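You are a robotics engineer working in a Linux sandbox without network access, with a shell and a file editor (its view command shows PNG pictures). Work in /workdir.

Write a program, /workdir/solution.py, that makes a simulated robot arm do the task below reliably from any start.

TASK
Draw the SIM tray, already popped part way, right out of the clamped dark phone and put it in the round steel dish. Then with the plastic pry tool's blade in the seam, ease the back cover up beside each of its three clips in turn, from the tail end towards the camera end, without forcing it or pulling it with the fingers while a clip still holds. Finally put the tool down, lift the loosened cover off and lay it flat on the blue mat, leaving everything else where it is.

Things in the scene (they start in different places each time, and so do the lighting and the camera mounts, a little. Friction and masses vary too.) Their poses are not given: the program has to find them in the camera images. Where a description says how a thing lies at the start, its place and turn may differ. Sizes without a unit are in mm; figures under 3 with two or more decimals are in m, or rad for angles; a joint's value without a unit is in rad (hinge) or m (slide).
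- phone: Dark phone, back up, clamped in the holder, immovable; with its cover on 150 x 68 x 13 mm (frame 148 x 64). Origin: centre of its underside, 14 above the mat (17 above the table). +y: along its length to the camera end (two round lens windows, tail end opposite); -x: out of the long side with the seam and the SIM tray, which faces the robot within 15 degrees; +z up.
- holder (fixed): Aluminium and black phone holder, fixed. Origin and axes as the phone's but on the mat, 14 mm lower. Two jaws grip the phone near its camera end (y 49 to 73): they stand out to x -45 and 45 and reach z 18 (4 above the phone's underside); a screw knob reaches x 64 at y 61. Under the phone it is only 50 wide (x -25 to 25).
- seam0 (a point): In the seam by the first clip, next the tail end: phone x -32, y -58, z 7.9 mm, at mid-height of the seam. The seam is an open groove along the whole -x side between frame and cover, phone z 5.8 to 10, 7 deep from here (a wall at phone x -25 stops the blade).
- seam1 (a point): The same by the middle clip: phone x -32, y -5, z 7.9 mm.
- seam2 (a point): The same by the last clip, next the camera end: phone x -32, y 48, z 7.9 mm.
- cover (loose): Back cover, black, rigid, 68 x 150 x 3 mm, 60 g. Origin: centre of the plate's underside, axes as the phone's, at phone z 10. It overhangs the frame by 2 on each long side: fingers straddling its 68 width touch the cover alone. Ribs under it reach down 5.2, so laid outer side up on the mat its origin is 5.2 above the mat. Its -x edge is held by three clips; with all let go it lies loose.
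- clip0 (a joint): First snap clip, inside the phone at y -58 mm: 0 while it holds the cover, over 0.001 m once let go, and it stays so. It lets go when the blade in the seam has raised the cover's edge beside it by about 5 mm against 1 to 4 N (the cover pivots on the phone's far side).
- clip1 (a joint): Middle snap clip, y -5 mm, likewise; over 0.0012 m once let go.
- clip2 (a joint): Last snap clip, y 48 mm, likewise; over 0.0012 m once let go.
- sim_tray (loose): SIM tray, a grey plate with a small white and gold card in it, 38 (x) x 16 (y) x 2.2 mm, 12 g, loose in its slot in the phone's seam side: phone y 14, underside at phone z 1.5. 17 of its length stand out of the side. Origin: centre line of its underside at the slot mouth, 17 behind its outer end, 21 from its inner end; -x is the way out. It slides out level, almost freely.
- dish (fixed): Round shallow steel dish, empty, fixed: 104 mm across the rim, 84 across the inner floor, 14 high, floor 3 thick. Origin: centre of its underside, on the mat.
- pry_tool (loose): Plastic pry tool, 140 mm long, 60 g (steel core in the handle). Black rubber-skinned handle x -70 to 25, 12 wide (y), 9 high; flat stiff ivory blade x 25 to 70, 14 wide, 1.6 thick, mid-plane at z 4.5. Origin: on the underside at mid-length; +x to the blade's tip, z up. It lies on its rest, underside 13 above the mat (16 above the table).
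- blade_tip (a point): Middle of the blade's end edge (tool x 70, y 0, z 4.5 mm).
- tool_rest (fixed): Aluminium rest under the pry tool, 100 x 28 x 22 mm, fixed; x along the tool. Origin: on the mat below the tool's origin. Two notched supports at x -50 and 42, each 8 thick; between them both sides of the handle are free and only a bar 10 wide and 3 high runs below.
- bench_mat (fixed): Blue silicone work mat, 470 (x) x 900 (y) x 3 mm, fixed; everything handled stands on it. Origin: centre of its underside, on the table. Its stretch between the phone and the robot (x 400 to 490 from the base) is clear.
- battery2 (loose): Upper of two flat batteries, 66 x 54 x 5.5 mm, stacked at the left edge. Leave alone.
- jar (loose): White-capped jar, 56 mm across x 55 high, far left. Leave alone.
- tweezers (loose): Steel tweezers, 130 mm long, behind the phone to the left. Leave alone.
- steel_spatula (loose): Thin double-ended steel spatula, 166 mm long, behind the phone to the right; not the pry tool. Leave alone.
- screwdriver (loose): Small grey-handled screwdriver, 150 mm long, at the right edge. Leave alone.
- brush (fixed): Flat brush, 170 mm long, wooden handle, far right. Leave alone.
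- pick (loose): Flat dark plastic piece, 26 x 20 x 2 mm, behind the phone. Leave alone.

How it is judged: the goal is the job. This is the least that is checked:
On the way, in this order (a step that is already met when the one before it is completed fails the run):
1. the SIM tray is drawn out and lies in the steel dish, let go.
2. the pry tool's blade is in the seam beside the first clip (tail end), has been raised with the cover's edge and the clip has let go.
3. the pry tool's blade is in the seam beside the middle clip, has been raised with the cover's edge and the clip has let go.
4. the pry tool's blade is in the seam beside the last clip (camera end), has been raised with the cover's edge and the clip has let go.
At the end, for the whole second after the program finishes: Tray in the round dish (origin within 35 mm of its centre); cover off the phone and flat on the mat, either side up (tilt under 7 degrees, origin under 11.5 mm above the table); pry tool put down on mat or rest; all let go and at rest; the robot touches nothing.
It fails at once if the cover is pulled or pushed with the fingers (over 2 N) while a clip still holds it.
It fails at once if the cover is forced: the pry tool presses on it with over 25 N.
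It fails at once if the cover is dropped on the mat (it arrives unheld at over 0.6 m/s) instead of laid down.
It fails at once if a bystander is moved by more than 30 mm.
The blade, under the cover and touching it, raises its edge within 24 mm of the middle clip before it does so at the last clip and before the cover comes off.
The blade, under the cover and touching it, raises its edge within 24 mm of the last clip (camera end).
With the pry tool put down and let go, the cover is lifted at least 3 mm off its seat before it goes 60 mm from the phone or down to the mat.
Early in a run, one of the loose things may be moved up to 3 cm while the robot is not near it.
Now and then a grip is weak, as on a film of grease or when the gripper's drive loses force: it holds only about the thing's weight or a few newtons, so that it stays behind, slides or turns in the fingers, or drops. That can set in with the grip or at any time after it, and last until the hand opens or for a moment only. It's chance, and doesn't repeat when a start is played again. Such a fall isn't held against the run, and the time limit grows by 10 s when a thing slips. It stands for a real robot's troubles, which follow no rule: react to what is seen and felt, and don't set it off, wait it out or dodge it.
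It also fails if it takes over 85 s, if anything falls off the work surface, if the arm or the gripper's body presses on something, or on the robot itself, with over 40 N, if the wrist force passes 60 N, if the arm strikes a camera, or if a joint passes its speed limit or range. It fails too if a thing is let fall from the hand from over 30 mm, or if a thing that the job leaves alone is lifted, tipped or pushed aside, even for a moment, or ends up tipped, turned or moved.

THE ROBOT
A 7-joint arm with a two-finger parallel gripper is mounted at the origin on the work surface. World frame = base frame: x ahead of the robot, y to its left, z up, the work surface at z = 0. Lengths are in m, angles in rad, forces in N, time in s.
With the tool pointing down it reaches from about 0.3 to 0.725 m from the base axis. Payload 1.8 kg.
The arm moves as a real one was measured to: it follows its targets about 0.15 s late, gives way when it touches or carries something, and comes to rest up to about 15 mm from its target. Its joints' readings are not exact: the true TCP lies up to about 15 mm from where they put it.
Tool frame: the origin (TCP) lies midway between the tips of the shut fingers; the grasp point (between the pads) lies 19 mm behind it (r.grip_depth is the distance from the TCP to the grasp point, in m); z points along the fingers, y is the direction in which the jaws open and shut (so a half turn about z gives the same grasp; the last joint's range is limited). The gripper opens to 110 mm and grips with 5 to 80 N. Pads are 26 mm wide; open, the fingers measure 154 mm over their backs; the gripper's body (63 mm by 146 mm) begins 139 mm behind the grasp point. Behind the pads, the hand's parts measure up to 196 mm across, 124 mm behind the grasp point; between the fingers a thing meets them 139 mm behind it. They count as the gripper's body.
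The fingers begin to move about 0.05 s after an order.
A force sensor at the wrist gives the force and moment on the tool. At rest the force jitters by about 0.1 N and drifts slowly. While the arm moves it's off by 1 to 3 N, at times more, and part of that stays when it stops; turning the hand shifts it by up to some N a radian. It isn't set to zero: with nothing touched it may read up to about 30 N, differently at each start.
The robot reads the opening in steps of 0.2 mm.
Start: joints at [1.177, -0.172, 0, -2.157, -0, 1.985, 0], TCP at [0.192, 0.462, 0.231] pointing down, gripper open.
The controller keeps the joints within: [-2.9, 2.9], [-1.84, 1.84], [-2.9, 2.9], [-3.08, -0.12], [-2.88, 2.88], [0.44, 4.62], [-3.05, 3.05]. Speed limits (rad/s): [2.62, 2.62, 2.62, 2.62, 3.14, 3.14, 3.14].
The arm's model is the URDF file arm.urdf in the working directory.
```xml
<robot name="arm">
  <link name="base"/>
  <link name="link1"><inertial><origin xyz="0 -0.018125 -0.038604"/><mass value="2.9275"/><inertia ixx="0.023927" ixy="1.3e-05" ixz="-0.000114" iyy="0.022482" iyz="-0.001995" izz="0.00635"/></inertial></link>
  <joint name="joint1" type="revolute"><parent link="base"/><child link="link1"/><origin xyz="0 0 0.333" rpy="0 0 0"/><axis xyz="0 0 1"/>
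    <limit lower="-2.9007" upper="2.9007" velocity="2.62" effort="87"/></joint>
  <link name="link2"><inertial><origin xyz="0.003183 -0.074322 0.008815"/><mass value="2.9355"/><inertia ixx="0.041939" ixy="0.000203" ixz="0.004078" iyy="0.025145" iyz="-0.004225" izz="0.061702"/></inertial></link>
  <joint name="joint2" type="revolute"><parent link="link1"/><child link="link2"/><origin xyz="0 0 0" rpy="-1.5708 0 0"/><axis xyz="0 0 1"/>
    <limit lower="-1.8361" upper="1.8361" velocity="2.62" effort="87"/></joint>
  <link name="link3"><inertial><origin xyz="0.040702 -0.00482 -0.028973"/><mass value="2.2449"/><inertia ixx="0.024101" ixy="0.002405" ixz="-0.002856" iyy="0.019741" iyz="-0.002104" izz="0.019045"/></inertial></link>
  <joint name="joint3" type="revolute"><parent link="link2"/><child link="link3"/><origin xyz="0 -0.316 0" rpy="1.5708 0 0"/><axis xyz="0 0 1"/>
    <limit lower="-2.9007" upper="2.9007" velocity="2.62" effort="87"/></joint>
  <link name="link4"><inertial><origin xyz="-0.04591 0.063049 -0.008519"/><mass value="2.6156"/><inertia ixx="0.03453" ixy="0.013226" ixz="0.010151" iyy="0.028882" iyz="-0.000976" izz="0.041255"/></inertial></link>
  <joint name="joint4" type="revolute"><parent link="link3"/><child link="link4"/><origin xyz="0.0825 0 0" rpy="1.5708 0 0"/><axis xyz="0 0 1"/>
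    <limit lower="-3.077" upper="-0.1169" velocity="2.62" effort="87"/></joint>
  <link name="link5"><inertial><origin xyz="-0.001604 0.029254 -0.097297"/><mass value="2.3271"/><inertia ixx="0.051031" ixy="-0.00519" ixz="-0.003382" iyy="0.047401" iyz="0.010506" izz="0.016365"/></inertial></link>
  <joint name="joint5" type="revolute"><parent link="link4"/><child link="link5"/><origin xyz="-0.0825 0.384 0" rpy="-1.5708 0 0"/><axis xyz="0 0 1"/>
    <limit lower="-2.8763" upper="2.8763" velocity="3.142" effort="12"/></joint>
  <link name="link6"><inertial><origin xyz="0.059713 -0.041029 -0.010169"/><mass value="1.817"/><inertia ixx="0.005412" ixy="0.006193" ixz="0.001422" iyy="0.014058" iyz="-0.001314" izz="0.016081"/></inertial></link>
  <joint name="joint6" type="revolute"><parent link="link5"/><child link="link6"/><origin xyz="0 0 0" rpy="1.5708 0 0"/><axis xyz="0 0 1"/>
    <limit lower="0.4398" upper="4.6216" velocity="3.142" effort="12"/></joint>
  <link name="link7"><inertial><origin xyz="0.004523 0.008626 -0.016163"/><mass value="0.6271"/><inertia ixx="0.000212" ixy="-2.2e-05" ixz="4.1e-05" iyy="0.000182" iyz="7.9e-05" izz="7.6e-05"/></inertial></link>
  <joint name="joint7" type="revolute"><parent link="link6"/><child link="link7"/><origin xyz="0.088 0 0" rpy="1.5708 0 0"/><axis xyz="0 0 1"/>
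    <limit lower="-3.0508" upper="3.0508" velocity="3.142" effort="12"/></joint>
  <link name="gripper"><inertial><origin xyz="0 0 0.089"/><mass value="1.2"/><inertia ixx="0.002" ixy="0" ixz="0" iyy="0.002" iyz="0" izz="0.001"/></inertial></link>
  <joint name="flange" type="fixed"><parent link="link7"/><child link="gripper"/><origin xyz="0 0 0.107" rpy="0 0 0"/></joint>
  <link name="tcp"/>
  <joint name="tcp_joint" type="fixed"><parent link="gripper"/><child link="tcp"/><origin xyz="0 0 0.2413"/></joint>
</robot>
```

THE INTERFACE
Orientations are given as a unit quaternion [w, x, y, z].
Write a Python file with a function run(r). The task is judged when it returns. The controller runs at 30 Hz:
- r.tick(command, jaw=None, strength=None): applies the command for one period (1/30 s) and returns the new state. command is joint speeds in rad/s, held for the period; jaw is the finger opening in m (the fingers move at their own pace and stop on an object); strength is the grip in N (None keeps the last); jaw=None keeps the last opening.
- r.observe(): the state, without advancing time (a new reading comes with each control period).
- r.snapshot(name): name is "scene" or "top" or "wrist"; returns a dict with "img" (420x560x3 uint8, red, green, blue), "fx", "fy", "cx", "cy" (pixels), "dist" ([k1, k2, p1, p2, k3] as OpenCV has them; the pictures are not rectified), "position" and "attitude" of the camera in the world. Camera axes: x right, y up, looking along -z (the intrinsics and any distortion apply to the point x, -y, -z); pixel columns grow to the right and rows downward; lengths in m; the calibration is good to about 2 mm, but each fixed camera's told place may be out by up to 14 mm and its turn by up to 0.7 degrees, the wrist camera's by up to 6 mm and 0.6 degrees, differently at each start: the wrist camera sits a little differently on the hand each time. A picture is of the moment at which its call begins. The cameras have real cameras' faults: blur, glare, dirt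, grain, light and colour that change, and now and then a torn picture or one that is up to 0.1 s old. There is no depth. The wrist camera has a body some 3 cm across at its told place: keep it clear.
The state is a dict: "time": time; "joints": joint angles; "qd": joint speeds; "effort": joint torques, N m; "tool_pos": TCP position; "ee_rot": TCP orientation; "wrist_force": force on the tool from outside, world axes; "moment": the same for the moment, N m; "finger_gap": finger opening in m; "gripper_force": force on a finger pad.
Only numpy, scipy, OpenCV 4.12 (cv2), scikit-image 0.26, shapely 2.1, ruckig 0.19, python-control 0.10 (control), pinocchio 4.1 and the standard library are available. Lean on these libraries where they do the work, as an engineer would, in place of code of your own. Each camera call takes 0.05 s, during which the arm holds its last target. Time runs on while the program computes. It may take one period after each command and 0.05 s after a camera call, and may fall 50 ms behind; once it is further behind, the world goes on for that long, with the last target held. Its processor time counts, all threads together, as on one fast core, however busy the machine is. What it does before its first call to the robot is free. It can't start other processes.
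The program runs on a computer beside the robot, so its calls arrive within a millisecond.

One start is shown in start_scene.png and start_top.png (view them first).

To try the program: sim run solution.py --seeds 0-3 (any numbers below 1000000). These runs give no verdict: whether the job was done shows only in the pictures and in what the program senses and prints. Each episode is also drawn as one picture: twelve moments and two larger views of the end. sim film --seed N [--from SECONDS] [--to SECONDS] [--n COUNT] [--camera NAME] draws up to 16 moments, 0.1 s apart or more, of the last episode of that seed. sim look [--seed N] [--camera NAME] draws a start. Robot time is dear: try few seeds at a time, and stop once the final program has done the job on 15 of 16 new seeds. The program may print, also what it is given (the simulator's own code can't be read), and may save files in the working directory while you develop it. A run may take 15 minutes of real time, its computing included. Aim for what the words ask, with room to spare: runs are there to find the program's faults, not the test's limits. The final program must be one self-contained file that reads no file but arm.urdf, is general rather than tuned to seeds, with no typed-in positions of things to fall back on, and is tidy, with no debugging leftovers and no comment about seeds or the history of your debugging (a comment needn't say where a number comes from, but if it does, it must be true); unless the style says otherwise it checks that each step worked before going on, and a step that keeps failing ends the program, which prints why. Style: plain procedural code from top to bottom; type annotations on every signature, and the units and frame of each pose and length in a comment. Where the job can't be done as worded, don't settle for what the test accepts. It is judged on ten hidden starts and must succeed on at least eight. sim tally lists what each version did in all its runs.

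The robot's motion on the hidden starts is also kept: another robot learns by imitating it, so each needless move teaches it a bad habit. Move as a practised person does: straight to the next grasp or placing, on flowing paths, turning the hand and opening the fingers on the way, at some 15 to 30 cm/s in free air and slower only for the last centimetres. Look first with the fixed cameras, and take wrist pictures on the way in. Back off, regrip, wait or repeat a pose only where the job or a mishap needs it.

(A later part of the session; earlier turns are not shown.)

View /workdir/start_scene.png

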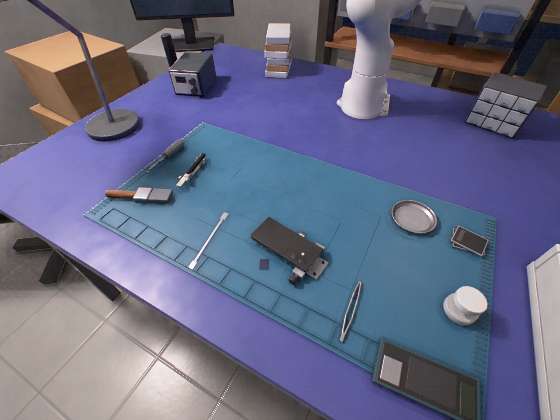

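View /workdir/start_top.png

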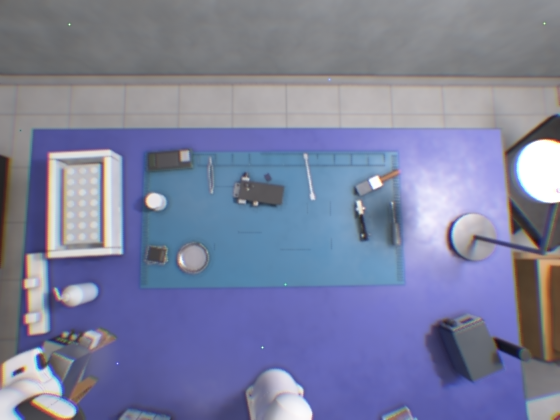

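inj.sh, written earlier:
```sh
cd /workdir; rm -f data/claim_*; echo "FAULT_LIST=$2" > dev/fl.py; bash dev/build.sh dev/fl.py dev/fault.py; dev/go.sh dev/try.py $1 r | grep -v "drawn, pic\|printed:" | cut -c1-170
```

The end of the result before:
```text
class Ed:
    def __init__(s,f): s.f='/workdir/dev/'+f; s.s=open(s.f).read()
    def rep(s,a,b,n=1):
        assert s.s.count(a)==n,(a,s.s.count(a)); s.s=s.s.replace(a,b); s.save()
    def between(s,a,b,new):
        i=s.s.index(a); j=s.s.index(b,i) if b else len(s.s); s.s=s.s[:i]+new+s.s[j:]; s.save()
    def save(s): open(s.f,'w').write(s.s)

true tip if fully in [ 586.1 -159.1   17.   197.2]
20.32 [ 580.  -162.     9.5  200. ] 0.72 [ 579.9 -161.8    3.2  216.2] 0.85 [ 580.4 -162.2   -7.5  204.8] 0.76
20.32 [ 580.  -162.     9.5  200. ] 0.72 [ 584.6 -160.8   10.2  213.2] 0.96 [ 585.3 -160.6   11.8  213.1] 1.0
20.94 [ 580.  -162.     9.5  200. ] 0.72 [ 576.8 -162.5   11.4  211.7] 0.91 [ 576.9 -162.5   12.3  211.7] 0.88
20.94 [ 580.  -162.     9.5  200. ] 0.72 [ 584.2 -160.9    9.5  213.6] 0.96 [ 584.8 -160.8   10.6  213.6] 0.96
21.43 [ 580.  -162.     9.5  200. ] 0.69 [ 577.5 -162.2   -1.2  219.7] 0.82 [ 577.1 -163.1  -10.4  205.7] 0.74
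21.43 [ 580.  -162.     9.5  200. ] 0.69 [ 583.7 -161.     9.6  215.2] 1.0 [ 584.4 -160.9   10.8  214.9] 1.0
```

```bash
cd /workdir; bash dev/inj.sh 18-21 "[[(2,5.0,0.5,0.0135)],[(2,8.0,0.5,0.0135)],[(2,10.3,0.6,0.0119)],[(3,1.15,0.2,0.071)]]"
```

```text
seed 18: ran (49.28 s, 0.46 s of it while the program computed)
  peaks (forces smoothed over 0.04 s; joint_speed as a share of its limit): {'wrist_N': 2.02, 'joint_speed': 0.39}
    FAULTS [(2, 10.3, 0.6, 0.0119)]
    phone 3.1583 off [-2. -2.  0.  0.] found [ 646.9  -64.    17.  -208.4] 0.74
    phone 3.6083 off [-1.1 -2.2 -0.  -5.9] found [ 646.7  -63.9   17.4 -209.2] 0.93
    dish [ 462.7  231.3    3.  -209.2] [ 460.7  227.3    3.  -209.2] 0.465
    pry tool 11.5083 off [ -2. -10.   0.   0.] found [ 533.8 -332.    16.    32. ] 0.68
    pry tool 12.025 off [ -1.9 -11.   -0.   32. ] found [ 533.7 -331.8   15.9   39.9] 0.85
    held [-1.7  0.   1.   0. ] -0.5612 True 0.0088
    sag 13.8917 -0.1346
    sag 15.7417 0.2099
    sag 17.825 0.3008
    sag 20.5417 0.4123
    sag 23.2583 0.1464
    The pry tool is not firmly in the fingers; taking it again.
    fallen 25.7917 0.3367 0.4706 [ 555.    -4.     4.9 -100.6]
    fallen 25.7917 0.4827 0.75 [ 553.5   -6.3   -0.8 -157.4]
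    fallen 25.8417 0.3367 0.48 [553.7  -3.5   9.1 -88.9]
    pry tool 26.3917 off [-2.  0.  0.  0.] found [ 554.2   -6.1    1.4 -161.6] 0.94
    pry tool 26.8417 off [ 0.7  0.2  2.2 -4.1] found [ 552.4   -5.8   -1.3 -162.5] 0.94
    held [-2.   0.  -0.6  0. ] 0.0059 False 0.0069
    The pry tool is not firmly in the fingers; taking it again.
    fallen 34.9083 0.814 1.0 [ 492.7    4.9    3.  -155.9]
    fallen 34.9083 0.7215 0.4062 [492.8   6.8  -0.4 -88.3]
    pry tool 35.4583 off [0. 0. 0. 0.] found [ 492.8    4.7    3.5 -156.6] 1.0
    pry tool 35.9083 off [ 0.1 -0.1  0.5 -0.7] found [ 492.6    4.8    3.4 -157.6] 1.0
    held [-2.   0.  -0.7  0. ] -0.6821 True 0.0086
    place [ 488.   -66.    -1.8 -209.2]
    cover 42.5417 off [0. 0. 0. 0.] found [ 646.9  -64.7   17.  -208.1] 0.74
    cover 42.9917 off [ 0.2 -0.9  0.   1.1] found [ 646.9  -64.4   17.4 -208.4] 0.87
    cover gap 0.0654 [-0.3  0.2 -0.2  1.6]
    laid [ 488.5  -65.9   -1.3 -210.3] 0.8704
    Done.
seed 19: ran (37.46 s, 0.84 s of it while the program computed)
  peaks (forces smoothed over 0.04 s; joint_speed as a share of its limit): {'wrist_N': 10.21, 'joint_speed': 0.41}
    FAULTS [(3, 1.15, 0.2, 0.071)]
    phone 2.5917 off [   4.   -4.    0. -100.] found [ 525.5   44.5   18.3 -227.4] 0.85
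    phone 3.1417 off [  3.5  -4.8   1.3 -87.4] found [ 525.4   44.2   13.4 -234.6] 0.91
    phone 3.5917 off [  3.4  -5.1  -3.6 -94.6] found [ 524.9   44.4   17.3 -225.4] 0.94
    dish [ 568.5  210.8    3.  -225.4] [ 564.5  210.8    3.  -225.4] 0.6543
    pry tool 10.5917 off [  0.    2.    0.  -58.8] found [ 420.5 -186.7   14.9  221.9] 0.65
    pry tool 11.075 off [  1.    1.   -1.1 -58.1] found [ 420.4 -186.5   15.6  228. ] 1.0
    held [-2.  0.  1.  0.] 0.0492 True 0.0088
    sag 12.9417 -0.0874
    sag 14.6583 0.022
    sag 16.7417 0.0754
    sag 19.4583 0.0648
    sag 22.175 1.8569
    short 2.041
    sag 22.625 2.8023
    sag 22.7417 2.7433
    blocked 26.275 [ 0.1  0.5 -8.8 -1. ] [-2.   0.9  9.5]
    The pry tool is not firmly in the fingers; taking it again.
    fallen 28.2583 0.7364 1.0 [ 420.8 -187.    15.8  222.3]
    fallen 28.2583 0.609 0.5 [ 420.  -184.7   12.2  286.5]
    pry tool 28.8083 off [-2.  0.  0.  0.] found [ 420.8 -186.8   16.   222.8] 1.0
    pry tool 29.2583 off [-0.   0.1  0.2  0.6] found [ 420.4 -186.8   15.4  220.9] 0.97
    held [-2.1  0.   1.1  0. ] 0.2468 True 0.0049
    sag 31.125 -0.0867
    The pry tool is not firmly in the fingers; taking it again.
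    fallen 33.7417 0.2173 0.1176 [433.3 -96.9   7.8 411.4]
    fallen 33.7417 0.2133 0.1875 [433.4 -97.7   8.3 343.6]
    fallen 34.6 0.3438 0.2941 [  487.3    -5.1    10.6 -1798.2]
    fallen 34.6 0.3537 0.25 [  484.6    -2.9     9.1 -1836.2]
    fallen 34.65 0.3438 0.4 [  487.6    -3.1     9.7 -1803.8]
    fallen 35.925 0.3545 0.3824 [ 467.6 -117.8   11.1  -36.4]
    fallen 35.925 0.376 0.4688 [ 468.2 -113.3    7.9   10.3]
    Stopped: the pry tool fell and is not to be seen.
seed 20: ran (41.41 s, 0.29 s of it while the program computed)
  peaks (forces smoothed over 0.04 s; joint_speed as a share of its limit): {'wrist_N': 7.36, 'joint_speed': 0.51}
    FAULTS [(2, 8.0, 0.5, 0.0135)]
    phone 2.7167 off [ 4. 12.  0.  0.] found [523.5   8.6  16.   15. ] 0.91
    phone 3.2333 off [ 3.  10.9 -1.  15. ] found [523.9   8.6  16.8  19. ] 0.8
    dish [544.5 209.5   3.   19. ] [538.5 209.5   3.   19. ] 0.6153
    pry tool 10.5 off [2. 2. 0. 0.] found [ 539.9 -242.5   15.6 -560.8] 0.79
    pry tool 10.95 off [ 2.2  2.  -0.4 -0.8] found [ 539.6 -242.9   15.4 -560.2] 0.97
    held [-1.8  0.   1.1  0. ] 0.2278 True 0.0069
    sag 12.8167 -4.5158
    sag 12.9333 -4.4809
    blocked 14.8667 [-0.1  0.3 -8.  -0.5] [-1.6  0.6  7.2]
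    The pry tool is not firmly in the fingers; taking it again.
    fallen 16.8583 0.7485 0.9412 [ 539.8 -243.    15.9 -561.5]
    fallen 16.8583 0.6045 0.5625 [ 540.9 -241.1   12.7 -496.9]
    pry tool 17.4083 off [0. 0. 0. 0.] found [ 539.9 -243.    16.1 -562.6] 0.94
    pry tool 17.8583 off [ 0.1 -0.1  0.1 -1.1] found [ 539.7 -243.    16.  -562.8] 0.94
    held [-1.9  0.   1.   0. ] 0.3621 True 0.0049
    sag 19.725 -0.1752
    sag 21.575 -0.1268
    sag 23.6583 0.7463
    sag 26.375 0.6723
    sag 29.0917 0.6864
    place [428.  -30.   -1.8  19. ]
    cover 34.875 off [0. 2. 0. 0.] found [524.2   9.8  15.   20.4] 0.93
    cover 35.325 off [ 0.3  1.2 -2.   1.5] found [524.6   8.9  16.9  19.5] 0.83
    cover gap 0.0636 [ 0.2  0.4 -0.1 -1. ]
    laid [427.7 -30.4  -2.2  19.4] 0.8704
    Done.
seed 21: ran (53.23 s, 0.48 s of it while the program computed)
  peaks (forces smoothed over 0.04 s; joint_speed as a share of its limit): {'wrist_N': 6.32, 'joint_speed': 0.49}
    FAULTS [(2, 5.0, 0.5, 0.0135)]
    phone 3.1917 off [-4.  2.  0.  0.] found [ 664.9  -55.3   16.6 -205.3] 0.87
    phone 3.675 off [-3.1  2.3 -0.4 -9.6] found [ 664.8  -54.9   16.4 -202.2] 0.89
    dish [ 438.6 -319.7    3.  -202.2] [ 440.6 -323.7    3.  -202.2] 0.7054
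    pry tool 11.975 off [ 0. -6.  0.  0.] found [ 463.9  299.9   16.1 -121.6] 0.62
    pry tool 12.4583 off [ 1.5 -6.5  0.1 18.4] found [ 463.9  300.7   16.3 -121.4] 0.91
    held [-1.8  0.   1.1  0. ] -0.1999 True 0.0088
    sag 14.325 -0.1173
    sag 16.775 0.1332
    sag 18.8583 0.5974
    blocked 19.1917 [ 0.5  0.1 -4.8 -1.1] [0.1 0.1 0.3]
    blocked 19.4917 [10.9 52.1 -3.8 -1.1] [-0.1  0.2 -0. ]
    The pry tool is not firmly in the fingers; taking it again.
    fallen 21.4333 0.7387 0.7059 [ 553.9  -79.4  -10.6 -347. ]
    fallen 21.4333 0.6031 0.4062 [ 553.6  -80.7  -12.9 -395.5]
    fallen 21.4917 0.7387 0.8 [ 559.5  -82.1   11.6 -352.1]
    pry tool 22.0417 off [-4.  2.  0.  0.] found [ 559.3  -82.1   11.5 -351.7] 0.88
    pry tool 22.4917 off [-0.2 -0.  -0.1  0.4] found [ 559.3  -81.9   11.5 -353.4] 0.92
    held [-1.8  0.   1.1  0. ] 4.1427 False 0.0097
    blocked 28.2417 [-0.3 -0.4 -4.7  0.2] [ 0.4 -0.7  4.5]
    The pry tool is not firmly in the fingers; taking it again.
    fallen 30.2667 0.7559 0.9706 [ 463.8  300.9   16.6 -118.1]
    fallen 30.2667 0.619 0.5312 [ 463.3  298.9   13.  -193.6]
    pry tool 30.8167 off [-2.  0.  0.  0.] found [ 463.9  300.8   17.1 -118.2] 0.97
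    pry tool 31.2667 off [ 0.1 -0.1  0.5 -0.1] found [ 463.7  300.9   16.7 -117.9] 0.97
    held [-2.1  0.   1.1  0. ] -0.6665 True 0.0088
    sag 33.1333 -0.1479
    sag 35.4167 -0.1235
    sag 37.5 0.0986
    sag 40.2167 0.0873
    place [ 488.   -54.    -1.8 -202.2]
    cover 46.4333 off [ 0. -2.  0.  0.] found [ 665.   -55.9   16.7 -205.8] 0.83
    cover 46.8833 off [ 0.2 -1.  -0.3 -3.6] found [ 664.8  -55.8   17.1 -203.1] 0.74
    cover gap 0.0654 [-0.3 -0.5 -0.2  0.3]
    laid [ 488.9  -53.5   -2.3 -207.4] 0.9815
    Done.
4 run
```

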